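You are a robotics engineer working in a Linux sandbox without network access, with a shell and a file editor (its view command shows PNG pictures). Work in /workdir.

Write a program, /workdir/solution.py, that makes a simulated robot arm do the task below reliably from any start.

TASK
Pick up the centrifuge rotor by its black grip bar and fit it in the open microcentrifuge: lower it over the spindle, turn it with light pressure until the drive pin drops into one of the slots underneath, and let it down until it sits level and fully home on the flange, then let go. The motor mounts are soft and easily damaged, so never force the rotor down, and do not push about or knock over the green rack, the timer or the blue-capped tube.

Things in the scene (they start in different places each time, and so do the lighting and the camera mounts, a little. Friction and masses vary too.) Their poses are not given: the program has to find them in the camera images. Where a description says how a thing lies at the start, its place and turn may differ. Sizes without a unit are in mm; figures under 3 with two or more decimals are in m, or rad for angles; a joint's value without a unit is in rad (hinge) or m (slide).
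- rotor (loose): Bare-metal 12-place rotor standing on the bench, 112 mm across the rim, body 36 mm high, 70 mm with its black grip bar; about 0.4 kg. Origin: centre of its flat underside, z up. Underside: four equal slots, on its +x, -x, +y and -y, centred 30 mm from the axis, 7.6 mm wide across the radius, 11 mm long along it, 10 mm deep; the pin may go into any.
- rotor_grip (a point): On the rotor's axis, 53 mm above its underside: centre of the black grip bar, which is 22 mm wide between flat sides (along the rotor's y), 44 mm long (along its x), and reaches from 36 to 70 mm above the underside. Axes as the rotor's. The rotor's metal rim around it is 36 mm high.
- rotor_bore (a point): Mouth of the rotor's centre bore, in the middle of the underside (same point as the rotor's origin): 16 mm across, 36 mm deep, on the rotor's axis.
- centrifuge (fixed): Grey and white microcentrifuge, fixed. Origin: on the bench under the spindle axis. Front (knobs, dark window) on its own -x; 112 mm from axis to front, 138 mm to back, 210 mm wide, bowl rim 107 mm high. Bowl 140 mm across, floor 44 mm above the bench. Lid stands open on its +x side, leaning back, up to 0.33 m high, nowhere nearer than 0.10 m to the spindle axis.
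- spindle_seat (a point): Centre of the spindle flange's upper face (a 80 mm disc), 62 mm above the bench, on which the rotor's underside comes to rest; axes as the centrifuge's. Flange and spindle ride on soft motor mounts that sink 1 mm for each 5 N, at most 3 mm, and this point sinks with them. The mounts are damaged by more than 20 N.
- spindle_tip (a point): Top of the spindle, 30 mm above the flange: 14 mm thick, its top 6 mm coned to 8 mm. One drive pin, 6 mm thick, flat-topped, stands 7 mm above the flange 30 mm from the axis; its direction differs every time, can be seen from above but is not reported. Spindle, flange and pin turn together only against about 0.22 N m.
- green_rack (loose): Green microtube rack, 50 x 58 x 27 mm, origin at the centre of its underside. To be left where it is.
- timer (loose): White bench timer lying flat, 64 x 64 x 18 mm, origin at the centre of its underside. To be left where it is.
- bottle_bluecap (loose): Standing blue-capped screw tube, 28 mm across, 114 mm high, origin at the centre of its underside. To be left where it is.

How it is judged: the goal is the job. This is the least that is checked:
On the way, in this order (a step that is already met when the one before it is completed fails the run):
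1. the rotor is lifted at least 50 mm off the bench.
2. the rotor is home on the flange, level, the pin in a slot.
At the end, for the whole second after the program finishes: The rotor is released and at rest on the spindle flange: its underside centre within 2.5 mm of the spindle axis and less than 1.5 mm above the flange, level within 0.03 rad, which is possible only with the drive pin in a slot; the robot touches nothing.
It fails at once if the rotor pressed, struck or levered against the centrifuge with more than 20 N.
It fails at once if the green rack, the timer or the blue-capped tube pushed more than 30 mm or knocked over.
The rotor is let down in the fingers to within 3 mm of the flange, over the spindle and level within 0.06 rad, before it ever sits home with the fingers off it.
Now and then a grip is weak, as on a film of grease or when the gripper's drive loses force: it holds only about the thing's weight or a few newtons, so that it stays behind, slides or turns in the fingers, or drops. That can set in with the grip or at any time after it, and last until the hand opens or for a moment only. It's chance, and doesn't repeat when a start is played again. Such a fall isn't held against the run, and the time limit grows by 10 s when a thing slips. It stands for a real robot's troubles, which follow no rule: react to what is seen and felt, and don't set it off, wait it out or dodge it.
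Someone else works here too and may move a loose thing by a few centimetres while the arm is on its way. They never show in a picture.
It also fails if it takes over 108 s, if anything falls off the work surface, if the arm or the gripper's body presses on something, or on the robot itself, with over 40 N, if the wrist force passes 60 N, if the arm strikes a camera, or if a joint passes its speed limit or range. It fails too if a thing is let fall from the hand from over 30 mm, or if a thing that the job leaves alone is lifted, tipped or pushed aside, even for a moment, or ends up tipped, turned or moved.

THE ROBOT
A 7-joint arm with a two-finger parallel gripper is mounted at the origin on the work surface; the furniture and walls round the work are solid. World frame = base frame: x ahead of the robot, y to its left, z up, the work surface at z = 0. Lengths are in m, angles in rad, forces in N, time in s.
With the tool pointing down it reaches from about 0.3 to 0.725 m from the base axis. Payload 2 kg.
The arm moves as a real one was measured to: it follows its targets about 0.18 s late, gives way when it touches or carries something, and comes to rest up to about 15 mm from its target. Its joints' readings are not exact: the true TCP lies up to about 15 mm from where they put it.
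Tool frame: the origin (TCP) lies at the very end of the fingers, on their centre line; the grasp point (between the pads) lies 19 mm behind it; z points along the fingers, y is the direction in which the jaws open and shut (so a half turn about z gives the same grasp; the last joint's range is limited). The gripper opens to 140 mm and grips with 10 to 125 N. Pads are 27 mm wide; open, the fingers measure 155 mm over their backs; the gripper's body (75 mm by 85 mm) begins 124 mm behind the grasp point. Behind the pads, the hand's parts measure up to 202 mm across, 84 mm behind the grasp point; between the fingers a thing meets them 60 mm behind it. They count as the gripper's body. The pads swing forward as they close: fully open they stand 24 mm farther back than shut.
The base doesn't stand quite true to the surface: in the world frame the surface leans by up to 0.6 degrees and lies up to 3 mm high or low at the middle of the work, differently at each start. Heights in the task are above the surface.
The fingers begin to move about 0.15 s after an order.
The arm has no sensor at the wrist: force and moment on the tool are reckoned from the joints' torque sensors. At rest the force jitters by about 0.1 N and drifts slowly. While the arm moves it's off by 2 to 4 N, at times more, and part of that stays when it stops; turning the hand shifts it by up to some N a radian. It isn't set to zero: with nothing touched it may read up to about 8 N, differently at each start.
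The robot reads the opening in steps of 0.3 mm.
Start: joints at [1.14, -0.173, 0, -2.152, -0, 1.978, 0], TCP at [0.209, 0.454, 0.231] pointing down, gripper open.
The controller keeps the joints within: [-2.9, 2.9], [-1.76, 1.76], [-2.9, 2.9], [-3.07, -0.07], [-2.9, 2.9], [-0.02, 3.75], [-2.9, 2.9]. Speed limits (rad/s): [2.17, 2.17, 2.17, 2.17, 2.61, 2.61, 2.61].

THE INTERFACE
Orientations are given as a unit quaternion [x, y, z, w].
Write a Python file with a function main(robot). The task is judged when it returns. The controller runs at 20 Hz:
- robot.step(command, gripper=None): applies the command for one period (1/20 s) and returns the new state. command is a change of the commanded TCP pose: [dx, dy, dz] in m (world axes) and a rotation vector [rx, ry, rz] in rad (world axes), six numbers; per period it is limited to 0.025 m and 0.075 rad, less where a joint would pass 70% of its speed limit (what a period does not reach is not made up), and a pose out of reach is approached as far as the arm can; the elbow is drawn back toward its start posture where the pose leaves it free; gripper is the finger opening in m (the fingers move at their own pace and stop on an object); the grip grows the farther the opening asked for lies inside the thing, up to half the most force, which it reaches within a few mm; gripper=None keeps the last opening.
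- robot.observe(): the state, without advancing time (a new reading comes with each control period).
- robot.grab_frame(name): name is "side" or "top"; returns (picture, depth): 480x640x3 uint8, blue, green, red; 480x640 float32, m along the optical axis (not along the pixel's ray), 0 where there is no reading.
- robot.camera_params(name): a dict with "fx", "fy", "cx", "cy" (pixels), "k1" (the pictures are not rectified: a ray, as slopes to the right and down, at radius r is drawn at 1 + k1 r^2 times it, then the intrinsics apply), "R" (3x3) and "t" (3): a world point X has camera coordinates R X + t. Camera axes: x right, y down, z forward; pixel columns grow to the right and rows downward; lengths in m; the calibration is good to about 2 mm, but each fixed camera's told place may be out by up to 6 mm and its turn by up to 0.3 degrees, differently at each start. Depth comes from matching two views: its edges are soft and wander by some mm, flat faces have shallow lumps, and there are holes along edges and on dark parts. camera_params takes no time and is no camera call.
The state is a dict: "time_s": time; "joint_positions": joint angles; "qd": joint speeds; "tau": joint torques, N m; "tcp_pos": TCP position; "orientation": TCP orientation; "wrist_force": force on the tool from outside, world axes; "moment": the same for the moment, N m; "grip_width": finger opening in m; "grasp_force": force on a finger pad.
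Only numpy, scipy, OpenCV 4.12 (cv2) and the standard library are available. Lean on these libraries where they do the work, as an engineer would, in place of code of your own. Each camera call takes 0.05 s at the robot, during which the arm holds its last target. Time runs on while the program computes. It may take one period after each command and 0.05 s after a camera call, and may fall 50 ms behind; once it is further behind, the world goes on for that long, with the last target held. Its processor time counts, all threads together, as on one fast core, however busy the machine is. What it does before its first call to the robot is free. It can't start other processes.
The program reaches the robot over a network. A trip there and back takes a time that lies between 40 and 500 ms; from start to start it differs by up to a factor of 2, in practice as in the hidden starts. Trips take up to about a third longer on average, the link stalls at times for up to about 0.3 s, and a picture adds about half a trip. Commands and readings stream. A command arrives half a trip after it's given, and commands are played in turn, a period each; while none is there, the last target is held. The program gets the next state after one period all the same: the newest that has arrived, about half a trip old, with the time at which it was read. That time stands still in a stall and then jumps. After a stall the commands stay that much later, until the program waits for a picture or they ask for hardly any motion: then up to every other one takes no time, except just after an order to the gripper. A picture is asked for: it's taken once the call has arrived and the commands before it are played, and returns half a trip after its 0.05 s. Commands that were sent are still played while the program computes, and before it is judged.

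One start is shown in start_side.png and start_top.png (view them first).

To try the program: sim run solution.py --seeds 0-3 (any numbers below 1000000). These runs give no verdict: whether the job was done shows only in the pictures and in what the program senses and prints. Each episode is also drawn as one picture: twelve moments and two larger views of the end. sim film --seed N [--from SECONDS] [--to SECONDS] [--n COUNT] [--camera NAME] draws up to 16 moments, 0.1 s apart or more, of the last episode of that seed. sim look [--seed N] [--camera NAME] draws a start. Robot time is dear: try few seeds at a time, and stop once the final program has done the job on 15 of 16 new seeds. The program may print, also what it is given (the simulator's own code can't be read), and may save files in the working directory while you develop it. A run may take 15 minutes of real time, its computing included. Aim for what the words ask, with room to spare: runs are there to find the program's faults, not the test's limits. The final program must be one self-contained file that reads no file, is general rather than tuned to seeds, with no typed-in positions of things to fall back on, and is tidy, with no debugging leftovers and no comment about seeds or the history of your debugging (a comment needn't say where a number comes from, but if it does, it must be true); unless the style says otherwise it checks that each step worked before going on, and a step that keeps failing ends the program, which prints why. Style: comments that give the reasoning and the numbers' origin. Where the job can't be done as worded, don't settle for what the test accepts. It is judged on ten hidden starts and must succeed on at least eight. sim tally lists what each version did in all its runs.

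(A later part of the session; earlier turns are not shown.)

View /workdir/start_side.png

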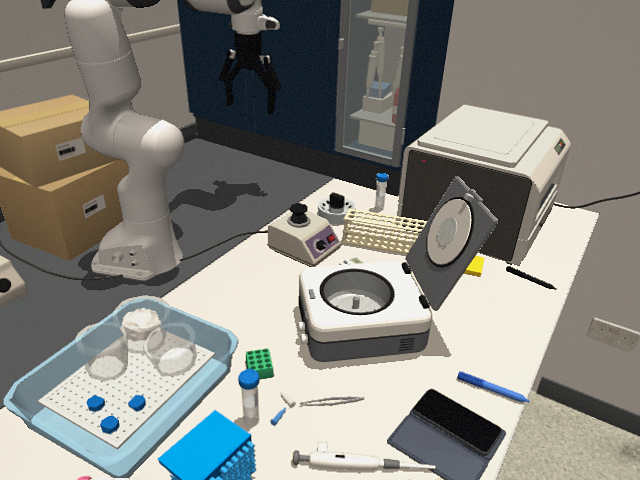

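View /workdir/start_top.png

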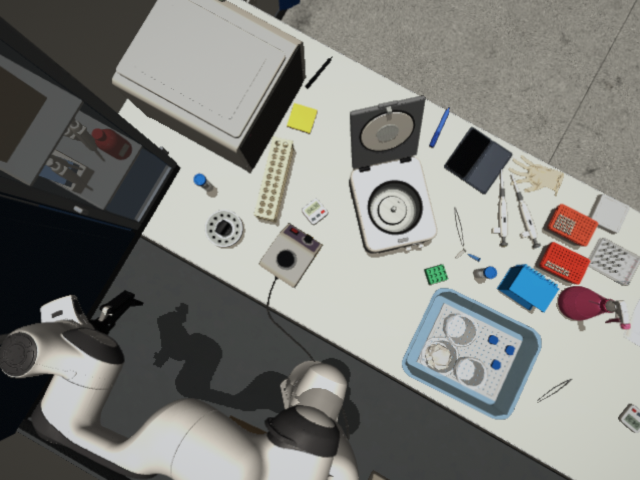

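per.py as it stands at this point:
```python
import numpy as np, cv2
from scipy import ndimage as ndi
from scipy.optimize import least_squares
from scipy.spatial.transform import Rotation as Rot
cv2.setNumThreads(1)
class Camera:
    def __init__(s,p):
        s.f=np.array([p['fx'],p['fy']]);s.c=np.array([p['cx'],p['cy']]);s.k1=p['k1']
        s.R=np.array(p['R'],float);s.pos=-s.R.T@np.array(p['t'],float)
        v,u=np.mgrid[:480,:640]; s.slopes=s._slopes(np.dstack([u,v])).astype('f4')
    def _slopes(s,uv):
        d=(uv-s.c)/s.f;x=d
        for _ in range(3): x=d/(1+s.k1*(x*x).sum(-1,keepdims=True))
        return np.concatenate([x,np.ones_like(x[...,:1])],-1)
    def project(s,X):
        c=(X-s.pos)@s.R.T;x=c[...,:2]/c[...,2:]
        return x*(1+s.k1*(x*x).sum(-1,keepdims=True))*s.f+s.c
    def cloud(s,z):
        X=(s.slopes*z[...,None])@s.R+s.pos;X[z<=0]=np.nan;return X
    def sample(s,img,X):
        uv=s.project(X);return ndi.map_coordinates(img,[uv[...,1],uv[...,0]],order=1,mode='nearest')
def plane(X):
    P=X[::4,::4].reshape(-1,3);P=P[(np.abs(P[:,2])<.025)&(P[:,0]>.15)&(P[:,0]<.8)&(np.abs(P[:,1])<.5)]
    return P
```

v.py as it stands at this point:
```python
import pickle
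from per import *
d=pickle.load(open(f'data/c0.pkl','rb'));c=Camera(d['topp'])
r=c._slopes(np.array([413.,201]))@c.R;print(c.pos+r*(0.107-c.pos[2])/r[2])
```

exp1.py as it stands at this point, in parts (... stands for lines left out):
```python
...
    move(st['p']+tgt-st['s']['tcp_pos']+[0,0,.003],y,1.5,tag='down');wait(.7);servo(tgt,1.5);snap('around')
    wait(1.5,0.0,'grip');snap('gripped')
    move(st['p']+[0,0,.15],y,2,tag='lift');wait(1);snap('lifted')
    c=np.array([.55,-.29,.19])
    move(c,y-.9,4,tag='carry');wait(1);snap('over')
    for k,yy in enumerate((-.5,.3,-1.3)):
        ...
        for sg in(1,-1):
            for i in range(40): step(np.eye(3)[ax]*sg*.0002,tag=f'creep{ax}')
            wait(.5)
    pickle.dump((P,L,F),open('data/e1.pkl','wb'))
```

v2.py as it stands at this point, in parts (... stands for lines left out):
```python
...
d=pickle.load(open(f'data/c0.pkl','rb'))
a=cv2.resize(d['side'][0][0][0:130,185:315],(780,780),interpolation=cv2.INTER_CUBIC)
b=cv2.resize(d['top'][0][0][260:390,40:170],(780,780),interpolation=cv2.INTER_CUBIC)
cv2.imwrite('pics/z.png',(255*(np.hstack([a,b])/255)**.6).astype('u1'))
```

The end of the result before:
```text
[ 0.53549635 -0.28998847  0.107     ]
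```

```bash
cd /workdir; sed -i 's/\[.55,-.29,.19\]/[.535,-.29,.19]/' exp1.py; sim run exp1.py --seeds 0; ls pics . ; cat > v.py <<'E'
import pickle,sys
from per import *
np.set_printoptions(precision=2,suppress=True,linewidth=200)
P,L,F=pickle.load(open('data/e1.pkl','rb'))
for i,(tag,p,y,s) in enumerate(L):
    if i%5==0:
        e=(Rot.from_quat(s['orientation'])*Rot.from_euler('xz',[np.pi,y]).inv()).as_rotvec()
        print(f"{tag:6s}{s['time_s']:6.2f}",(p*1e3).round(1),((s['tcp_pos']-p)*1e3).round(1),(e*1e3).round(0),s['wrist_force'].round(1),s['moment'],round(s['grip_width']*1e3,1),round(s['grasp_force']))
rows=[]
for n,f in F.items():
    r=[]
    for c in('top','side'):
        cam=Camera(P[c]);u,v=cam.project(f['s']['tcp_pos']).astype(int);im=cv2.copyMakeBorder(f[c][0],60,60,60,60,0)
        r.append(cv2.resize(im[v+10:v+110,u+10:u+110],(400,400),interpolation=cv2.INTER_CUBIC))
    rows.append(np.vstack(r))
rows=rows[1:]
cv2.imwrite('pics/z.png',np.vstack([np.hstack(rows[:5]),np.hstack(rows[5:10])]))
E
python3 v.py
```

View /workdir/pics/z.png

```text
seed 0: ran (65.44 s)
  peaks (forces smoothed over 0.04 s; joint_speed as a share of its limit): {'wrist_N': 21.08, 'joint_speed': 0.58}
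seed 0 drawn, picture: /workdir/pics/film_7_0.png
1 run
.:
cap.py
data
exp1.py
per.py
pics
start_side.png
start_top.png
v.py
v2.py

pics:
all_side.png
all_top.png
film_7_0.png
h.png
z.png
        0.48 [209. 454. 231.] [-0.   0.7  1. ] [ 2. -1. -0.] [ 1.4  1.3 -2.6] [ 0.16 -0.34 -0.1 ] 139.9 0
m1      0.73 [211.2 453.1 230.1] [-2.2  1.6  1.9] [ 2. -1.  6.] [ 1.4  1.4 -2.6] [ 0.15 -0.35 -0.09] 139.9 0
m1      0.97 [223.8 447.7 225.2] [-14.3   6.8   6.9] [ 2. -1. 41.] [ 1.4  1.7 -2.7] [ 0.19 -0.36 -0.12] 88.5 0
m1      1.23 [250.6 436.4 214.5] [-31.8  13.6  16.8] [ 1.  1. 97.] [ 1.1  1.6 -3.1] [ 0.16 -0.35 -0.1 ] 60.1 0
m1      1.48 [289.9 419.7 198.9] [-48.3  20.5  25.3] [  1.   6. 149.] [ 0.5  2.2 -2.8] [ 0.26 -0.23 -0.1 ] 60.1 0
m1      1.73 [336.5 400.  180.5] [-58.3  24.9  28.8] [  3.   9. 179.] [ 1.2  2.2 -3.4] [ 0.22 -0.36 -0.11] 60.1 0
m1      1.98 [383.1 380.3 162.1] [-59.9  24.2  28.2] [  5.   8. 185.] [ 2.8  2.4 -2.7] [ 0.28 -0.55 -0.19] 60.1 0
m1      2.23 [422.4 363.6 146.5] [-54.8  16.   21.9] [  3.   4. 166.] [ 1.7  0.8 -3.3] [-0.03 -0.35 -0.11] 60.1 0
m1      2.48 [449.2 352.3 135.8] [-40.9   6.3  15.7] [ -3.  -2. 127.] [ 3.5  0.4 -3.3] [-0.07 -0.62 -0.16] 60.1 0
m1      2.73 [461.8 346.9 130.9] [-21.9  -2.6   8.5] [-11.  -7.  76.] [ 3.8 -0.3 -3.8] [-0.2  -0.62 -0.16] 60.1 0
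m1      2.98 [464. 346. 130.] [-8.  -7.7  2.8] [-13.  -6.  36.] [ 4.4  0.7 -3.1] [ 0.02 -0.7  -0.2 ] 60.1 0
w       3.23 [464. 346. 130.] [-2.7 -9.4  1.4] [-14.  -7.  21.] [ 4.7 -0.4 -3.2] [-0.18 -0.78 -0.21] 60.1 0
w       3.48 [464. 346. 130.] [-2.8 -8.   1.8] [-12.  -7.  19.] [ 3.7 -0.  -2.8] [-0.11 -0.6  -0.17] 60.1 0
w       3.73 [464. 346. 130.] [-3.1 -7.5  1.7] [-11.  -5.  18.] [ 3.7  0.  -3.4] [-0.12 -0.61 -0.17] 60.1 0
w       3.98 [464. 346. 130.] [-3.2 -7.3  1.6] [-10.  -5.  18.] [ 3.6 -0.1 -3.2] [-0.15 -0.59 -0.16] 60.1 0
w       4.22 [464. 346. 130.] [-3.5 -6.9  1.6] [-8. -4. 17.] [ 3.9  0.3 -3.1] [-0.09 -0.64 -0.19] 60.1 0
w       4.48 [464. 346. 130.] [-3.6 -6.6  1.6] [-7. -3. 17.] [ 3.8  0.1 -3.4] [-0.13 -0.63 -0.18] 60.1 0
servo   4.73 [464.9 347.6 129.6] [-4.7 -8.   1.9] [-6. -2. 16.] [ 3.7 -0.  -3.3] [-0.13 -0.6  -0.18] 60.1 0
servo   4.97 [465.9 349.1 129.2] [-5.5 -8.4  2.6] [-5. -2. 16.] [ 3.4 -0.1 -3.8] [-0.18 -0.56 -0.15] 60.1 0
servo   5.22 [466.7 350.3 128.8] [-5.6 -7.8  2.6] [-4. -2. 16.] [ 3.2 -0.6 -2.7] [-0.23 -0.53 -0.14] 60.1 0
servo   5.47 [467.3 351.  128.5] [-5.3 -7.   2.3] [-4. -2. 16.] [ 3.4 -0.5 -2.9] [-0.23 -0.57 -0.16] 60.1 0
servo   5.73 [467.7 351.4 128.3] [-5.  -6.4  2.1] [-3. -2. 15.] [ 3.8 -0.9 -2.9] [-0.29 -0.62 -0.17] 60.1 0
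servo   5.97 [468.  351.6 128.2] [-4.7 -5.9  2. ] [-3. -2. 15.] [ 3.8 -0.6 -3.1] [-0.26 -0.65 -0.18] 60.1 0
servo   6.22 [468.2 351.6 128.2] [-4.7 -5.5  1.9] [-2. -1. 15.] [ 4.  -0.4 -3.5] [-0.24 -0.67 -0.2 ] 60.1 0
servo   6.48 [468.3 351.6 128.2] [-4.6 -5.2  1.9] [-1. -1. 14.] [ 4.  -0.2 -3.3] [-0.2  -0.68 -0.2 ] 60.1 0
w       7.22 [468.3 351.6 128.2] [-4.6 -5.1  1.9] [-1. -0. 14.] [ 3.8  0.1 -3.4] [-0.15 -0.64 -0.18] 60.1 0
w       7.47 [468.3 351.6 128.2] [-4.6 -5.   1.9] [-0. -0. 14.] [ 4.1 -0.2 -3.5] [-0.21 -0.69 -0.2 ] 21.1 0
w       7.72 [468.3 351.6 128.2] [-4.7 -4.9  1.9] [-0.  0. 14.] [ 4.3  0.1 -3.6] [-0.16 -0.73 -0.21] 0.0 0
w       7.96 [468.3 351.6 128.2] [-4.8 -4.8  1.8] [ 0.  0. 14.] [ 4.4  0.1 -3.6] [-0.16 -0.74 -0.22] 0.0 0
w       8.22 [468.3 351.6 128.2] [-4.8 -4.7  1.9] [ 1.  1. 13.] [ 4.5  0.1 -3.4] [-0.14 -0.76 -0.23] 0.0 0
w       8.47 [468.3 351.6 128.2] [-4.9 -4.6  1.8] [ 1.  1. 13.] [ 4.4  0.  -3.2] [-0.16 -0.74 -0.22] 0.0 0
touch   9.21 [468.3 351.6 126.4] [-5.  -4.6  3.7] [ 1.  1. 13.] [ 4.4  0.  -3.3] [-0.16 -0.75 -0.22] 0.0 0
touch   9.45 [468.3 351.6 123.4] [-5.2 -4.6  6. ] [ 1.  2. 13.] [ 4.2  0.  -3.3] [-0.16 -0.71 -0.21] 0.0 0
touch   9.71 [468.3 351.6 120.4] [-5.3 -4.7  6.4] [-1.  4. 13.] [ 4.  -1.  -3.2] [-0.32 -0.67 -0.2 ] 0.0 0
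touch   9.96 [468.3 351.6 117.4] [-4.8 -4.3  7. ] [-1.  4. 13.] [ 4.  -1.5 -1.9] [-0.34 -0.65 -0.18] 0.0 0
touch  10.21 [468.3 351.6 114.4] [-4.2 -3.9  7.3] [-1.  4. 13.] [ 4.1 -0.6 -2.3] [-0.22 -0.68 -0.19] 0.0 0
touch  10.46 [468.3 351.6 111.4] [-3.7 -3.4  7.6] [-1.  5. 13.] [ 4.3 -0.1 -2.5] [-0.13 -0.72 -0.22] 0.0 0
touch  10.72 [468.3 351.6 108.4] [-3.1 -3.   7.7] [-1.  5. 13.] [ 4.2 -0.2 -1.7] [-0.11 -0.68 -0.19] 0.0 0
touch  10.97 [468.3 351.6 105.4] [-2.6 -2.6  8. ] [-1.  5. 13.] [ 4.1  0.3 -2.4] [-0.07 -0.71 -0.2 ] 0.0 0
touch  11.21 [468.3 351.6 102.4] [-2.1 -2.2  8.3] [-1.  5. 13.] [ 3.6 -0.1 -3.2] [-0.18 -0.62 -0.17] 0.0 0
touch  11.47 [468.3 351.6  99.4] [-1.5 -1.8  8.5] [-1.  5. 12.] [ 3.1 -0.1 -3.6] [-0.19 -0.54 -0.16] 0.0 0
touch  11.71 [468.3 351.6  96.4] [-1.  -1.4  8.8] [-1.  5. 12.] [ 4.   0.1 -2.9] [-0.12 -0.67 -0.19] 0.0 0
touch  11.97 [468.3 351.6  93.4] [-0.5 -1.   8.9] [-1.  5. 12.] [ 4.8  0.2 -3.4] [-0.13 -0.83 -0.24] 0.0 0
touch  12.21 [468.3 351.6  90.4] [ 0.  -0.7  9.3] [-1.  5. 12.] [ 4.5 -0.  -3.3] [-0.16 -0.77 -0.22] 0.0 0
touch  12.47 [468.3 351.6  87.4] [ 0.5 -0.3  9.4] [-1.  5. 12.] [ 3.9  0.5 -2.9] [-0.08 -0.67 -0.2 ] 0.0 0
touch  12.72 [468.3 351.6  84.4] [0.9 0.  9.5] [-1.  5. 12.] [ 4.5  0.6 -2.9] [-0.04 -0.76 -0.23] 0.0 0
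touch  12.96 [468.3 351.6  81.4] [1.  0.1 9.5] [-1.  6. 12.] [ 4.8 -0.1 -2.4] [-0.14 -0.8  -0.23] 0.0 0
touch  13.22 [468.3 351.6  78.4] [1.  0.1 9.5] [-1.  6. 12.] [ 4.7 -0.1 -2.4] [-0.14 -0.79 -0.23] 0.0 0
touch  13.46 [468.3 351.6  75.4] [1.  0.1 9.6] [-1.  6. 12.] [ 2.9  0.1 -2.5] [-0.1  -0.49 -0.15] 0.0 0
touch  13.70 [468.3 351.6  72.4] [1.1 0.1 9.7] [-1.  6. 12.] [ 3.6 -0.5 -2.7] [-0.21 -0.6  -0.15] 0.0 0
touch  13.97 [468.3 351.6  69.4] [1.1 0.  9.5] [-1.  6. 12.] [ 3.1  0.4 -2.2] [-0.03 -0.52 -0.16] 0.0 0
touch  14.21 [468.3 351.6  66.4] [ 1.2  0.2 10.5] [-1.  5. 12.] [ 2.5 -0.2  0.2] [-0.26 -0.26 -0.17] 0.0 1
touch  14.46 [468.3 351.6  63.4] [ 1.2  0.1 13.5] [-1.  5. 12.] [ 2.4 -0.4  1.4] [-0.31 -0.22 -0.16] 0.0 2
touch  14.72 [468.3 351.6  60.4] [ 1.2  0.1 16.4] [-1.  5. 11.] [ 1.7 -0.9  3.6] [-0.46  0.01 -0.17] 0.0 3
touch  14.97 [468.3 351.6  57.4] [ 1.2  0.1 19.3] [-1.  5. 11.] [ 1.2 -1.4  5.7] [-0.62  0.19 -0.16] 0.0 4
w      15.22 [468.3 351.6  57.4] [ 1.2  0.1 19.3] [-1.  5. 11.] [ 0.5 -1.9  7.9] [-0.78  0.42 -0.16] 0.0 5
w      15.45 [468.3 351.6  57.4] [ 1.2  0.2 19.3] [-1.  5. 11.] [ 0.6 -1.9  7.9] [-0.78  0.41 -0.15] 0.0 5
w      15.70 [468.3 351.6  57.4] [ 1.2  0.2 19.3] [-1.  5. 11.] [ 0.5 -1.9  7.9] [-0.78  0.41 -0.15] 0.0 5
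w      15.96 [468.3 351.6  57.4] [ 1.2  0.1 19.3] [-1.  5. 11.] [ 0.6 -1.9  7.9] [-0.77  0.4  -0.17] 0.0 5
up     16.71 [468.3 351.6  57.9] [ 1.2  0.1 18.7] [-1.  5. 11.] [ 0.6 -1.8  7.9] [-0.77  0.4  -0.15] 0.0 5
up     16.96 [468.3 351.6  62.3] [ 1.2  0.1 14.4] [-1.  5. 11.] [ 0.6 -1.9  7.9] [-0.78  0.41 -0.17] 0.0 5
up     17.21 [468.3 351.6  70.5] [1.1 0.2 6.2] [-1.  5. 11.] [ 0.9 -1.7  6.4] [-0.72  0.31 -0.15] 0.0 4
up     17.47 [468.3 351.6  79.5] [ 1.2  0.2 -2.7] [-1.  5. 11.] [ 1.7 -1.4  1.8] [-0.58  0.02 -0.16] 0.0 2
up     17.71 [468.3 351.6  85.6] [ 1.2  0.3 -8.6] [-0.  5. 11.] [ 3.1 -0.  -3. ] [-0.14 -0.52 -0.15] 0.0 0
up     17.96 [468.3 351.6  87.3] [ 2.2  1.3 -7.1] [ 3.  1. 11.] [ 3.9 -0.  -3. ] [-0.15 -0.64 -0.19] 0.0 0
w      18.22 [468.3 351.6  87.4] [ 3.4  2.3 -3.4] [ 7. -4. 11.] [ 4.2 -0.  -3.2] [-0.18 -0.68 -0.21] 0.0 0
w      18.46 [468.3 351.6  87.4] [ 3.5  2.4 -3.3] [ 7. -5. 11.] [ 4.3 -0.2 -3.1] [-0.21 -0.7  -0.2 ] 36.8 0
w      18.72 [468.3 351.6  87.4] [ 3.5  2.4 -3.2] [ 7. -5. 11.] [ 4.2 -0.2 -3.2] [-0.21 -0.69 -0.22] 60.1 0
w      18.96 [468.3 351.6  87.4] [ 3.5  2.4 -3.3] [ 7. -5. 11.] [ 4.3 -0.3 -3.2] [-0.22 -0.7  -0.22] 60.1 0
down   19.20 [468.1 351.4  86.8] [ 3.6  2.5 -2.7] [ 7. -5. 11.] [ 4.4 -0.2 -3.2] [-0.21 -0.71 -0.21] 60.1 0
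down   19.47 [467.  350.3  82.4] [4.8 3.7 1.7] [ 7. -5. 11.] [ 4.3 -0.2 -3.3] [-0.21 -0.71 -0.22] 60.1 0
down   19.72 [464.9 348.1  74. ] [ 7.   5.7 10.1] [ 7. -5. 11.] [ 4.4  0.1 -2.8] [-0.15 -0.72 -0.22] 60.1 0
down   19.97 [462.6 345.7  64.9] [ 5.9  4.9 15.4] [ 2.  2. 10.] [ 4.   0.5 -2.2] [-0.02 -0.65 -0.2 ] 60.1 0
down   20.20 [461.  344.   58.7] [ 3.7  3.1 14.1] [-1.  6.  9.] [ 4.3  0.6 -2.6] [-0.01 -0.74 -0.21] 60.1 0
down   20.47 [460.6 343.6  56.9] [1.9 1.3 7.6] [-2.  7.  9.] [ 5.2 -0.5 -3.2] [-0.21 -0.88 -0.25] 60.1 0
w      20.70 [460.5 343.6  56.9] [1.1 0.6 4.9] [-2.  6.  8.] [ 5.3 -0.  -3.2] [-0.15 -0.91 -0.27] 60.1 0
w      20.96 [460.5 343.6  56.9] [1.3 0.6 4.8] [-1.  6.  8.] [ 5.2  0.  -3. ] [-0.13 -0.88 -0.25] 60.1 0
w      21.21 [460.5 343.6  56.9] [1.3 0.6 4.8] [-1.  6.  8.] [ 5.1  0.1 -3. ] [-0.13 -0.86 -0.24] 60.1 0
servo  21.47 [461.1 344.   54.1] [0.7 0.2 7.5] [-1.  6.  8.] [ 5.   0.1 -3. ] [-0.13 -0.86 -0.25] 60.1 0
servo  21.72 [461.6 344.5  51.4] [ 0.4 -0.1  9. ] [-1.  6.  8.] [ 5.   0.1 -3.2] [-0.13 -0.83 -0.25] 60.1 0
servo  21.97 [462.1 344.9  49.3] [ 0.3 -0.3  8.1] [-1.  6.  8.] [ 4.3  0.6 -2.8] [-0.03 -0.72 -0.21] 60.1 0
servo  22.21 [462.5 345.2  47.9] [ 0.2 -0.4  7. ] [-1.  6.  8.] [ 4.3  0.4 -3. ] [-0.05 -0.71 -0.21] 60.1 0
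servo  22.47 [462.8 345.5  47. ] [ 0.  -0.5  6.2] [-1.  6.  8.] [ 4.2  0.8 -2.7] [-0.   -0.73 -0.22] 60.1 0
servo  22.72 [463.1 345.7  46.5] [-0.1 -0.7  5.7] [-1.  6.  8.] [ 4.5  0.3 -3.1] [-0.1  -0.76 -0.21] 60.1 0
grip   23.47 [463.1 345.7  46.5] [-0.1 -0.5  4.9] [-1.  6.  9.] [ 4.4  0.2 -2.7] [-0.08 -0.74 -0.21] 60.1 0
grip   23.72 [463.1 345.7  46.5] [0.6 0.  5.5] [0. 3. 9.] [ 3.5 -1.5  0.7] [-0.82 -0.39 -0.17] 41.3 63
grip   23.96 [463.1 345.7  46.5] [0.6 0.  5.5] [0. 3. 9.] [ 3.1 -1.2  0.8] [-0.47 -0.36 -0.17] 41.3 63
grip   24.06 [463.1 345.7  46.5] [0.6 0.1 5.5] [0. 3. 9.] [ 3.  -1.3  0.7] [-0.47 -0.37 -0.17] 41.3 63
grip   24.46 [463.1 345.7  46.5] [0.6 0.  5.5] [0. 4. 9.] [ 3.  -1.3  0.7] [-0.47 -0.38 -0.18] 41.3 63
grip   24.70 [463.1 345.7  46.5] [0.6 0.  5.5] [0. 3. 9.] [ 3.  -1.2  0.7] [-0.46 -0.36 -0.17] 41.3 63
lift   25.48 [463.1 345.7  47. ] [0.6 0.  4.9] [0. 3. 9.] [ 3.  -1.2  0.8] [-0.45 -0.37 -0.18] 41.3 63
lift   25.73 [463.1 345.7  55.1] [ 0.6  0.  -3.2] [0. 3. 9.] [ 3.  -1.3  0.9] [-0.45 -0.36 -0.17] 41.3 63
lift   25.98 [463.1 345.7  76.1] [  0.7   0.  -24. ] [0. 3. 9.] [ 4.1 -0.5 -4.2] [-0.21 -0.71 -0.17] 41.3 63
lift   26.23 [463.1 345.7 107.5] [  0.2  -0.2 -50.2] [0. 3. 9.] [ 3.5 -0.7 -8. ] [-0.32 -0.59 -0.17] 41.3 63
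lift   26.48 [463.1 345.7 142.2] [  0.1   0.2 -55.5] [2. 3. 9.] [ 3.5 -0.4 -7. ] [-0.25 -0.57 -0.15] 41.3 63
lift   26.73 [463.1 345.7 172. ] [  0.1   0.7 -49. ] [4. 2. 9.] [ 4.  -0.7 -6.8] [-0.33 -0.66 -0.19] 41.3 63
lift   26.92 [463.1 345.7 190.4] [ -0.3   0.6 -41.9] [ 5.  2. 10.] [ 3.8 -0.1 -6.9] [-0.25 -0.63 -0.19] 41.3 63
lift   27.23 [463.1 345.7 196.3] [ -0.5   0.8 -21.4] [ 6.  1. 10.] [ 4.2  0.9 -5.9] [-0.08 -0.69 -0.21] 41.3 63
w      27.48 [463.1 345.7 196.5] [ -0.9   0.5 -17.9] [ 4.  5. 10.] [ 4.2  0.6 -6.6] [-0.1  -0.71 -0.23] 41.3 63
w      27.73 [463.1 345.7 196.5] [ -0.3   1.  -12. ] [ 5.  4. 10.] [ 3.6  0.2 -6.6] [-0.17 -0.6  -0.18] 41.3 63
w      27.98 [463.1 345.7 196.5] [ -0.3   1.  -11.2] [ 4.  4. 10.] [ 3.1  0.  -6.8] [-0.2  -0.52 -0.15] 41.3 63
w      28.23 [463.1 345.7 196.5] [ -0.4   0.9 -11.3] [ 4.  5. 10.] [ 3.2  0.1 -6.8] [-0.19 -0.52 -0.16] 41.3 63
carry  29.12 [463.1 345.6 196.5] [ -0.4   1.  -11.3] [ 4.  5. 10.] [ 3.3  0.2 -6.7] [-0.18 -0.53 -0.17] 41.3 63
carry  29.38 [463.5 342.  196.4] [ -0.7   4.6 -11.2] [ 4.  5. 15.] [ 3.2  0.2 -6.8] [-0.17 -0.52 -0.15] 41.3 63
carry  29.62 [465.  328.8 196.3] [ -1.4  16.3 -11.1] [ 4.  5. 31.] [ 3.3  0.6 -7.4] [-0.14 -0.55 -0.17] 41.3 63
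carry  29.88 [468.  302.5 196. ] [-0.3 35.1 -9.4] [ 3.  6. 54.] [ 3.2  1.8 -6.4] [ 0.12 -0.53 -0.18] 41.3 63
carry  30.12 [472.5 262.1 195.6] [ 1.5 56.2 -7.1] [ 2.  7. 77.] [ 4.1  1.5 -5.9] [ 0.08 -0.69 -0.21] 41.3 63
carry  30.38 [478.6 208.4 195.1] [-0.2 72.3 -6.3] [-1. 14. 92.] [ 5.4 -0.5 -7.4] [-0.29 -0.9  -0.26] 41.3 63
carry  30.62 [485.9 143.9 194.4] [ -7.5 110.9  -4.9] [ -0.  19. 142.] [ 3.6  1.4 -6.6] [ 0.06 -0.65 -0.2 ] 41.3 63
carry  30.88 [494.   72.4 193.7] [ -9.5 129.5  -4.9] [ -2.  26. 155.] [ 3.8 -0.8 -5.6] [-0.26 -0.65 -0.18] 41.3 63
carry  31.12 [502.4  -1.9 192.9] [ -9.4 133.1  -4. ] [ -2.  25. 157.] [ 5.7 -0.7 -6. ] [-0.25 -0.95 -0.29] 41.3 63
carry  31.38 [510.6 -74.3 192.2] [-10.6 129.6  -3.8] [  1.  24. 152.] [ 5.2 -0.5 -7. ] [-0.27 -0.82 -0.25] 41.3 63
carry  31.63 [ 518.1 -140.5  191.5] [-13.6 122.1  -3.6] [  6.  18. 142.] [ 5.2 -1.7 -5.3] [-0.42 -0.78 -0.26] 41.3 63
carry  31.88 [ 524.4 -196.6  190.9] [-21.4 108.8  -3.6] [  9.   9. 123.] [ 5.2 -3.1 -7.2] [-0.72 -0.73 -0.31] 41.3 63
carry  32.13 [ 529.3 -239.8  190.5] [-22.4  86.5  -3.4] [ -7.   7. 100.] [ 5.1 -3.4 -5.7] [-0.68 -0.7  -0.28] 41.3 63
carry  32.38 [ 532.6 -268.9  190.2] [-18.3  63.3  -4.5] [-16.   4.  70.] [ 5.3 -3.7 -5.3] [-0.64 -0.71 -0.31] 41.3 63
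carry  32.63 [ 534.4 -284.6  190.1] [-13.4  37.1  -6. ] [-20.   1.  33.] [ 4.7 -5.1 -5.7] [-0.85 -0.57 -0.32] 41.3 63
carry  32.88 [ 535.  -289.7  190. ] [-11.2  15.8  -6.3] [-21.   4.   4.] [ 3.5 -4.6 -6.2] [-0.78 -0.36 -0.26] 41.3 63
w      33.12 [ 535. -290.  190.] [-10.8   4.8  -6.5] [-18.  11. -13.] [ 3.5 -2.8 -5.1] [-0.33 -0.18 -0.27] 41.3 63
w      33.38 [ 535. -290.  190.] [-10.9   3.3  -6.3] [-13.  14. -16.] [ 3.9 -2.9 -5.2] [-0.43 -0.13 -0.33] 41.3 63
w      33.62 [ 535. -290.  190.] [-10.9   3.3  -6.3] [ -9.  14. -17.] [ 3.3 -3.3 -5.3] [-0.57  0.05 -0.33] 41.3 63
w      33.88 [ 535. -290.  190.] [-10.8   3.2  -6.3] [ -5.  13. -18.] [ 2.9 -3.5 -4.8] [-0.65  0.17 -0.34] 41.3 63
turn   34.76 [ 535. -290.  190.] [-10.5   4.7  -6.8] [  4.  11. -18.] [ 2.7 -4.2 -4.4] [-0.81  0.28 -0.38] 41.3 63
turn   35.01 [ 535. -290.  190.] [-10.5   4.9  -6.9] [  4.  11. -17.] [ 2.7 -4.1 -4.7] [-0.79  0.32 -0.38] 41.3 63
turn   35.27 [ 535. -290.  190.] [-10.3   5.5  -7. ] [  7.  11. -15.] [ 2.3 -4.3 -4.7] [-0.83  0.4  -0.38] 41.3 63
turn   35.50 [ 535. -290.  190.] [-10.2   5.9  -7.2] [  9.  10. -13.] [ 2.2 -4.6 -4.8] [-0.9   0.46 -0.39] 41.3 63
turn   35.76 [ 535. -290.  190.] [-10.2   6.3  -7.3] [ 12.   9. -10.] [ 1.9 -4.8 -4.7] [-0.93  0.53 -0.4 ] 41.3 63
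turn   36.01 [ 535. -290.  190.] [-10.1   6.4  -7.4] [13.  9. -9.] [ 1.4 -4.8 -4.2] [-0.93  0.59 -0.38] 41.3 63
w      36.27 [ 535. -290.  190.] [-10.2   6.3  -7.4] [14.  9. -7.] [ 1.6 -4.7 -4.1] [-0.91  0.57 -0.38] 41.3 63
w      36.52 [ 535. -290.  190.] [-10.2   6.3  -7.4] [14.  9. -6.] [ 1.5 -4.6 -4.3] [-0.88  0.6  -0.37] 41.3 63
w      36.77 [ 535. -290.  190.] [-10.2   6.2  -7.4] [14.  9. -5.] [ 1.3 -4.6 -4.2] [-0.88  0.65 -0.37] 41.3 63
servo  37.02 [ 536.  -290.6  188.7] [-11.2   6.8  -6.2] [14.  9. -4.] [ 1.5 -4.4 -4.1] [-0.86  0.61 -0.37] 41.3 63
servo  37.26 [ 538.6 -292.2  185.6] [-13.8   8.3  -3. ] [14.  9. -3.] [ 1.5 -4.6 -3.7] [-0.89  0.6  -0.38] 41.3 63
servo  37.51 [ 541.1 -293.7  182.5] [-16.3   9.8  -0.1] [15.  9. -3.] [ 0.8 -4.4 -2.8] [-0.76  0.84 -0.38] 41.3 63
servo  37.77 [ 543.7 -295.3  179.5] [-19.1  11.8   1.6] [17. 12. -3.] [-0.7 -4.3 -1.1] [-0.58  1.25 -0.35] 41.3 63
servo  38.01 [ 546.3 -296.9  176.9] [-22.3  13.7   2.2] [20. 18. -2.] [-1.7 -2.7 -1. ] [-0.22  1.63 -0.29] 41.3 63
servo  38.26 [ 549.1 -298.6  174.8] [-25.5  15.3   2.6] [23. 23. -2.] [-1.8 -3.1 -0.4] [-0.21  1.84 -0.32] 41.3 63
servo  38.52 [ 552.  -300.3  173.1] [-28.7  16.7   3.1] [26. 29. -2.] [-2.7 -1.9  0.8] [ 0.13  2.17 -0.29] 41.3 63
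servo  38.76 [ 554.9 -301.8  171.6] [-31.8  18.    3.8] [29. 35. -2.] [-3.6 -1.4  1.2] [ 0.29  2.52 -0.26] 41.3 64
turn   39.50 [ 556.7 -302.8  170.8] [-33.6  18.2   3.7] [34. 47. -1.] [-5.6  0.4  2.2] [ 0.71  3.13 -0.18] 41.3 64
turn   39.75 [ 556.7 -302.8  170.8] [-33.6  18.2   3.7] [ 33.  47. -47.] [-5.5  0.4  2.3] [ 0.74  3.12 -0.18] 41.3 64
turn   40.00 [ 556.7 -302.8  170.8] [-33.7  17.8   3.7] [  25.   52. -199.] [-5.1 -0.4  1.6] [ 0.35  3.1  -0.27] 41.3 64
turn   40.25 [ 556.7 -302.8  170.8] [-35.9  12.4   3. ] [  10.   58. -326.] [-5.4 -3.8 -0.2] [-0.71  2.99 -0.3 ] 41.3 64
turn   40.51 [ 556.7 -302.8  170.8] [-37.1   9.4  -0.8] [   8.   64. -326.] [-7.  -1.8 -0.6] [-0.44  3.52 -0.33] 41.3 64
turn   40.74 [ 556.7 -302.8  170.8] [-38.5   7.4  -2.1] [   8.   67. -232.] [-6.5 -0.5 -1.5] [-0.23  3.29 -0.21] 41.3 64
w      41.00 [ 556.7 -302.8  170.8] [-37.    9.7  -2.8] [ 16.  66. -87.] [-5.  -0.5 -2. ] [-0.24  2.65 -0.1 ] 41.3 63
w      41.25 [ 556.7 -302.8  170.8] [-36.3  10.   -2.9] [ 17.  65. -37.] [-4.  -0.3 -2.9] [-0.25  2.46 -0.15] 41.3 63
w      41.51 [ 556.7 -302.8  170.8] [-36.2   9.9  -2.9] [ 17.  65. -30.] [-4.   0.1 -3.1] [-0.2   2.46 -0.15] 41.3 63
servo  41.75 [ 558.2 -302.5  171. ] [-37.6   9.6  -3.1] [ 18.  65. -29.] [-4.1  0.1 -3.1] [-0.25  2.5  -0.15] 41.3 63
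servo  42.00 [ 561.8 -301.8  171.6] [-41.    8.8  -3.6] [ 17.  64. -28.] [-5.1  0.5 -2.4] [-0.01  2.89 -0.13] 41.3 63
servo  42.25 [ 565.3 -301.   172. ] [-44.3   7.9  -3.9] [ 17.  64. -27.] [-6.4  1.1 -2.3] [ 0.24  3.39 -0.08] 41.3 63
servo  42.50 [ 568.7 -300.2  172.5] [-47.2   7.1  -4. ] [ 19.  67. -27.] [-7.5  0.3 -1.6] [ 0.02  3.79 -0.07] 41.3 63
servo  42.76 [ 572.1 -299.4  172.8] [-49.9   6.3  -3.8] [ 21.  72. -27.] [-8.3 -0.1 -1.4] [-0.15  4.14 -0.08] 41.3 63
servo  43.01 [ 575.2 -298.7  173. ] [-52.4   5.9  -3.5] [ 22.  77. -24.] [-9.5  0.1 -1.1] [-0.12  4.49 -0.05] 41.3 63
servo  43.24 [ 578.2 -298.1  173.1] [-54.5   6.2  -3.1] [ 23.  81. -21.] [-10.2   0.2  -0.4] [-0.07  4.76 -0.03] 41.3 63
servo  43.51 [ 580.9 -297.7  173. ] [-56.4   6.6  -2.5] [ 24.  86. -18.] [-11.3   0.5  -0.2] [-0.08  5.11  0.01] 41.3 63
turn   44.28 [ 582.5 -297.5  172.9] [-57.1   6.4  -1.7] [ 25.  95. -14.] [-12.5  -0.2   0.1] [-0.2   5.52  0.06] 41.3 63
turn   44.54 [ 582.5 -297.5  172.9] [-57.1   6.4  -1.7] [29. 94. 78.] [-12.5  -0.3   0. ] [-0.22  5.52  0.06] 41.3 63
turn   44.79 [ 582.5 -297.5  172.9] [-57.5   8.1  -1.9] [ 44.  93. 365.] [-11.7   2.9   1.2] [1.26 5.17 0.14] 41.3 63
turn   45.04 [ 582.5 -297.5  172.9] [-54.8  21.4  -1.3] [ 70.  89. 611.] [-10.6   6.4   2.3] [2.8  4.93 0.05] 41.3 63
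turn   45.29 [ 582.5 -297.5  172.9] [-51.4  30.8  -0.9] [ 87.  78. 698.] [-10.8   7.4   3.3] [3.31 4.9  0.18] 41.3 63
turn   45.54 [ 582.5 -297.5  172.9] [-50.8  27.4  -1.2] [ 76.  82. 550.] [-7.2  1.4 -1.2] [ 1.6   3.71 -0.2 ] 41.3 63
w      45.78 [ 582.5 -297.5  172.9] [-50.8  25.9  -2.3] [ 64.  91. 312.] [-8.9  0.9 -0.4] [ 1.58  4.   -0.13] 41.3 63
w      46.03 [ 582.5 -297.5  172.9] [-49.8  25.7  -2.5] [ 57.  93. 215.] [-8.6  0.9 -1.3] [ 1.54  3.95 -0.2 ] 41.3 63
w      46.28 [ 582.5 -297.5  172.9] [-49.6  25.7  -2.5] [ 57.  93. 199.] [-8.6  0.3 -0.9] [ 1.44  3.96 -0.22] 41.3 63
servo  46.53 [ 582.7 -299.3  172.9] [-49.7  27.5  -2.5] [ 56.  93. 196.] [-9.  -0.  -1.2] [ 1.39  4.02 -0.22] 41.3 63
servo  46.79 [ 583.2 -303.9  172.8] [-50.   32.   -2.3] [ 56.  93. 194.] [-9.4  0.7 -0.2] [ 1.61  4.29 -0.24] 41.3 63
servo  47.04 [ 583.6 -308.3  172.7] [-50.6  34.9  -2.1] [ 57.  92. 192.] [-10.7   2.2   0.1] [ 2.04  4.81 -0.19] 41.3 63
servo  47.28 [ 584.2 -312.2  172.5] [-52.1  35.5  -2.1] [ 59.  93. 186.] [-11.5   2.9   1.2] [ 2.24  5.   -0.16] 41.3 63
servo  47.53 [ 585.  -315.2  172.4] [-53.5  35.8  -1.9] [ 62.  95. 181.] [-11.4   2.    0.5] [ 2.15  5.1  -0.2 ] 41.3 63
servo  47.78 [ 585.9 -317.6  172.3] [-54.7  36.4  -1.7] [ 66.  97. 178.] [-12.3   2.1   0.9] [ 2.18  5.35 -0.18] 41.3 63
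servo  48.04 [ 586.9 -319.7  172.1] [-55.6  36.6  -1.2] [ 68.  98. 175.] [-11.3   1.9   1.9] [ 2.14  5.22 -0.18] 41.3 63
servo  48.28 [ 587.8 -321.2  171.9] [-56.7  36.8  -1. ] [ 71. 100. 173.] [-13.    2.    1.4] [ 2.18  5.62 -0.16] 41.3 63
creep0 49.03 [ 588.6 -322.   171.8] [-56.8  33.6  -0.2] [ 73. 101. 168.] [-12.8   2.7   2.2] [ 2.19  5.69 -0.1 ] 41.3 62
creep0 49.29 [ 589.6 -322.   171.8] [-57.8  33.6  -0.2] [ 73. 101. 168.] [-13.1   2.3   2.3] [ 2.05  5.79 -0.11] 41.3 62
creep0 49.54 [ 590.6 -322.   171.8] [-58.7  33.6  -0.2] [ 75. 101. 168.] [-13.4   2.2   2.2] [ 1.99  5.92 -0.09] 41.3 62
creep0 49.79 [ 591.6 -322.   171.8] [-59.6  33.6  -0.1] [ 76. 103. 168.] [-13.6   2.2   2.3] [ 1.98  6.01 -0.08] 41.3 62
creep0 50.03 [ 592.6 -322.   171.8] [-60.5  33.5   0. ] [ 76. 104. 169.] [-13.6   1.8   2.5] [ 1.93  6.05 -0.1 ] 41.3 62
creep0 50.27 [ 593.6 -322.   171.8] [-61.4  33.4   0.1] [ 76. 106. 170.] [-13.8   1.7   2.4] [ 1.93  6.14 -0.11] 41.3 62
creep0 50.54 [ 594.6 -322.   171.8] [-62.3  33.3   0.3] [ 77. 108. 171.] [-14.    1.8   2.3] [ 1.94  6.25 -0.1 ] 41.3 62
creep0 50.73 [ 595.6 -322.   171.8] [-63.2  33.2   0.3] [ 77. 110. 172.] [-14.2   1.7   2.4] [ 1.92  6.33 -0.12] 41.3 62
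w      51.03 [ 596.4 -322.   171.8] [-63.9  33.1   0.4] [ 77. 112. 173.] [-14.6   1.6   2.5] [ 1.89  6.43 -0.11] 41.3 62
w      51.28 [ 596.4 -322.   171.8] [-63.5  32.2   0.9] [ 76. 112. 174.] [-15.3   1.6   2.4] [ 1.83  6.61 -0.08] 41.3 62
creep0 51.54 [ 596.2 -322.   171.8] [-63.2  32.1   0.9] [ 76. 113. 174.] [-15.2   1.7   2.4] [ 1.85  6.58 -0.09] 41.3 62
creep0 51.78 [ 595.2 -322.   171.8] [-62.2  32.1   0.9] [ 76. 113. 175.] [-15.    1.6   2.4] [ 1.84  6.55 -0.09] 41.3 62
creep0 52.04 [ 594.2 -322.   171.8] [-61.3  32.1   0.9] [ 77. 113. 175.] [-15.1   1.6   2.3] [ 1.86  6.55 -0.09] 41.3 62
creep0 52.29 [ 593.2 -322.   171.8] [-60.3  32.1   0.9] [ 77. 113. 175.] [-15.    1.6   2.1] [ 1.89  6.52 -0.1 ] 41.3 62
creep0 52.54 [ 592.2 -322.   171.8] [-59.3  32.    0.9] [ 77. 112. 174.] [-14.9   1.7   2.1] [ 1.92  6.5  -0.09] 41.3 62
creep0 52.79 [ 591.2 -322.   171.8] [-58.3  32.    0.9] [ 78. 112. 174.] [-14.6   1.7   1.9] [ 1.93  6.4  -0.1 ] 41.3 62
creep0 53.03 [ 590.2 -322.   171.8] [-57.3  32.    0.9] [ 78. 112. 174.] [-14.5   1.8   2. ] [ 1.98  6.35 -0.09] 41.3 62
creep0 53.28 [ 589.2 -322.   171.8] [-56.4  31.9   0.9] [ 78. 112. 174.] [-14.1   1.9   2. ] [ 2.02  6.27 -0.1 ] 41.3 62
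w      53.52 [ 588.4 -322.   171.8] [-55.6  31.9   0.9] [ 78. 112. 174.] [-14.1   2.    2.2] [ 2.07  6.22 -0.09] 41.3 62
w      53.79 [ 588.4 -322.   171.8] [-55.6  31.8   0.9] [ 79. 111. 174.] [-14.1   2.    1.8] [ 2.05  6.19 -0.09] 41.3 62
creep1 54.03 [ 588.4 -321.8  171.8] [-55.6  31.6   0.9] [ 79. 111. 174.] [-14.1   1.9   1.9] [ 2.05  6.19 -0.09] 41.3 62
creep1 54.28 [ 588.4 -320.8  171.8] [-55.6  30.6   0.9] [ 79. 111. 174.] [-14.1   1.8   2. ] [ 2.01  6.21 -0.08] 41.3 62
creep1 54.54 [ 588.4 -319.8  171.8] [-55.6  29.7   0.9] [ 79. 111. 174.] [-14.3   1.6   2. ] [ 1.93  6.31 -0.09] 41.3 62
creep1 54.79 [ 588.4 -318.8  171.8] [-55.6  28.7   0.9] [ 79. 112. 174.] [-14.5   1.5   2. ] [ 1.88  6.36 -0.09] 41.3 62
creep1 55.02 [ 588.4 -317.8  171.8] [-55.6  27.8   0.9] [ 78. 112. 175.] [-14.9   1.5   2. ] [ 1.84  6.45 -0.08] 41.3 62
creep1 55.28 [ 588.4 -316.8  171.8] [-55.5  26.8   0.8] [ 77. 113. 176.] [-15.    1.5   2. ] [ 1.81  6.51 -0.09] 41.3 62
creep1 55.54 [ 588.4 -315.8  171.8] [-55.5  25.8   0.8] [ 76. 113. 177.] [-15.1   1.3   2.1] [ 1.76  6.53 -0.09] 41.3 62
creep1 55.78 [ 588.4 -314.8  171.8] [-55.5  24.9   0.8] [ 76. 114. 178.] [-15.1   1.    2.1] [ 1.66  6.57 -0.1 ] 41.3 62
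w      56.04 [ 588.4 -314.   171.8] [-55.5  24.1   0.8] [ 75. 114. 179.] [-15.2   0.8   2. ] [ 1.58  6.6  -0.11] 41.3 62
w      56.28 [ 588.4 -314.   171.8] [-55.5  24.1   0.9] [ 75. 114. 180.] [-15.4   0.6   1.8] [ 1.52  6.64 -0.13] 41.3 62
creep1 56.54 [ 588.4 -314.2  171.8] [-55.5  24.3   0.9] [ 74. 114. 180.] [-15.3   0.5   1.8] [ 1.5   6.63 -0.12] 41.3 62
creep1 56.79 [ 588.4 -315.2  171.8] [-55.5  25.3   0.8] [ 75. 114. 180.] [-15.3   0.6   1.8] [ 1.51  6.63 -0.11] 41.3 62
creep1 57.04 [ 588.4 -316.2  171.8] [-55.5  26.3   0.8] [ 74. 114. 180.] [-15.4   0.6   1.8] [ 1.55  6.62 -0.11] 41.3 62
creep1 57.29 [ 588.4 -317.2  171.8] [-55.5  27.3   0.8] [ 74. 114. 180.] [-15.1   0.9   2. ] [ 1.62  6.55 -0.12] 41.3 62
creep1 57.54 [ 588.4 -318.2  171.8] [-55.6  28.2   0.8] [ 74. 114. 180.] [-14.8   1.1   2.1] [ 1.74  6.43 -0.12] 41.3 62
creep1 57.78 [ 588.4 -319.2  171.8] [-55.6  29.1   0.9] [ 74. 114. 179.] [-14.6   1.3   2.1] [ 1.83  6.33 -0.11] 41.3 62
creep1 58.03 [ 588.4 -320.2  171.8] [-55.6  30.1   0.9] [ 74. 114. 179.] [-14.3   1.8   2. ] [ 1.97  6.22 -0.12] 41.3 62
creep1 58.27 [ 588.4 -321.2  171.8] [-55.7  31.    0.9] [ 74. 114. 179.] [-14.2   1.9   2.2] [ 2.05  6.16 -0.13] 41.3 62
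w      58.53 [ 588.4 -322.   171.8] [-55.7  31.8   0.8] [ 75. 114. 179.] [-13.9   2.3   2.2] [ 2.17  6.04 -0.12] 41.3 62
w      58.78 [ 588.4 -322.   171.8] [-55.7  31.7   0.8] [ 75. 114. 179.] [-13.7   2.6   2.2] [ 2.24  5.98 -0.12] 41.3 62
creep2 59.04 [ 588.4 -322.   172. ] [-55.7  31.7   0.6] [ 75. 114. 179.] [-13.7   2.6   2.2] [ 2.24  5.98 -0.11] 41.3 62
creep2 59.29 [ 588.4 -322.   173. ] [-55.7  31.7  -0.4] [ 75. 114. 179.] [-13.8   2.6   2.2] [ 2.25  5.99 -0.12] 41.3 62
creep2 59.54 [ 588.4 -322.   174. ] [-55.7  31.7  -1.4] [ 75. 114. 179.] [-13.7   2.6   2.1] [ 2.24  6.   -0.11] 41.3 62
creep2 59.78 [ 588.4 -322.   175. ] [-55.7  31.7  -2.4] [ 75. 114. 179.] [-13.7   2.6   2.1] [ 2.26  5.99 -0.12] 41.3 62
creep2 60.03 [ 588.4 -322.   176. ] [-55.7  31.7  -3.4] [ 75. 114. 179.] [-13.6   2.6   2.1] [ 2.24  5.97 -0.12] 41.3 62
creep2 60.29 [ 588.4 -322.   177. ] [-55.7  31.7  -4.4] [ 75. 114. 179.] [-13.6   2.6   2. ] [ 2.21  5.98 -0.1 ] 41.3 62
creep2 60.53 [ 588.4 -322.   178. ] [-55.7  31.7  -5.4] [ 75. 114. 179.] [-13.4   2.4   1.4] [ 2.19  5.91 -0.12] 41.3 62
creep2 60.78 [ 588.4 -322.   179. ] [-55.7  31.7  -6.3] [ 75. 114. 179.] [-12.7   1.8   0.7] [ 1.8   5.8  -0.24] 41.3 62
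w      61.03 [ 588.4 -322.   179.8] [-55.6  31.   -6.7] [ 74. 113. 178.] [-10.9   0.3  -1.5] [ 1.48  5.02 -0.15] 41.3 62
w      61.28 [ 588.4 -322.   179.8] [-55.5  30.9  -6.7] [ 74. 113. 178.] [-11.    0.2  -1.7] [ 1.47  5.   -0.15] 41.3 62
creep2 61.53 [ 588.4 -322.   179.6] [-55.5  31.   -6.5] [ 74. 113. 178.] [-11.    0.2  -1.6] [ 1.46  5.01 -0.15] 41.3 62
creep2 61.78 [ 588.4 -322.   178.6] [-55.5  31.   -5.5] [ 74. 113. 178.] [-10.9   0.3  -1.7] [ 1.46  5.01 -0.15] 41.3 62
creep2 62.04 [ 588.4 -322.   177.6] [-55.6  31.   -4.5] [ 74. 113. 178.] [-11.    0.3  -1.7] [ 1.48  5.   -0.15] 41.3 62
creep2 62.28 [ 588.4 -322.   176.6] [-55.5  30.9  -3.5] [ 74. 113. 178.] [-11.    0.3  -1.7] [ 1.47  5.   -0.13] 41.3 62
creep2 62.52 [ 588.4 -322.   175.6] [-55.5  31.   -2.5] [ 74. 113. 178.] [-11.    0.3  -1.6] [ 1.48  5.01 -0.14] 41.3 62
creep2 62.78 [ 588.4 -322.   174.6] [-55.5  31.   -1.5] [ 74. 113. 178.] [-11.1   0.3  -1.6] [ 1.49  5.05 -0.15] 41.3 62
creep2 63.03 [ 588.4 -322.   173.6] [-55.5  30.9  -0.5] [ 74. 113. 178.] [-11.3   0.5  -1.1] [ 1.55  5.1  -0.13] 41.3 62
creep2 63.28 [ 588.4 -322.   172.6] [-55.5  31.    0.5] [ 74. 113. 178.] [-11.4   0.6  -0.6] [ 1.59  5.16 -0.14] 41.3 62
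w      63.54 [ 588.4 -322.   171.8] [-55.6  30.9   1.2] [ 75. 113. 178.] [-11.6   0.6  -0. ] [ 1.64  5.23 -0.14] 41.3 62
w      63.79 [ 588.4 -322.   171.8] [-55.6  31.    1.2] [ 75. 113. 178.] [-11.7   0.7   0.2] [ 1.64  5.28 -0.14] 41.3 62
```

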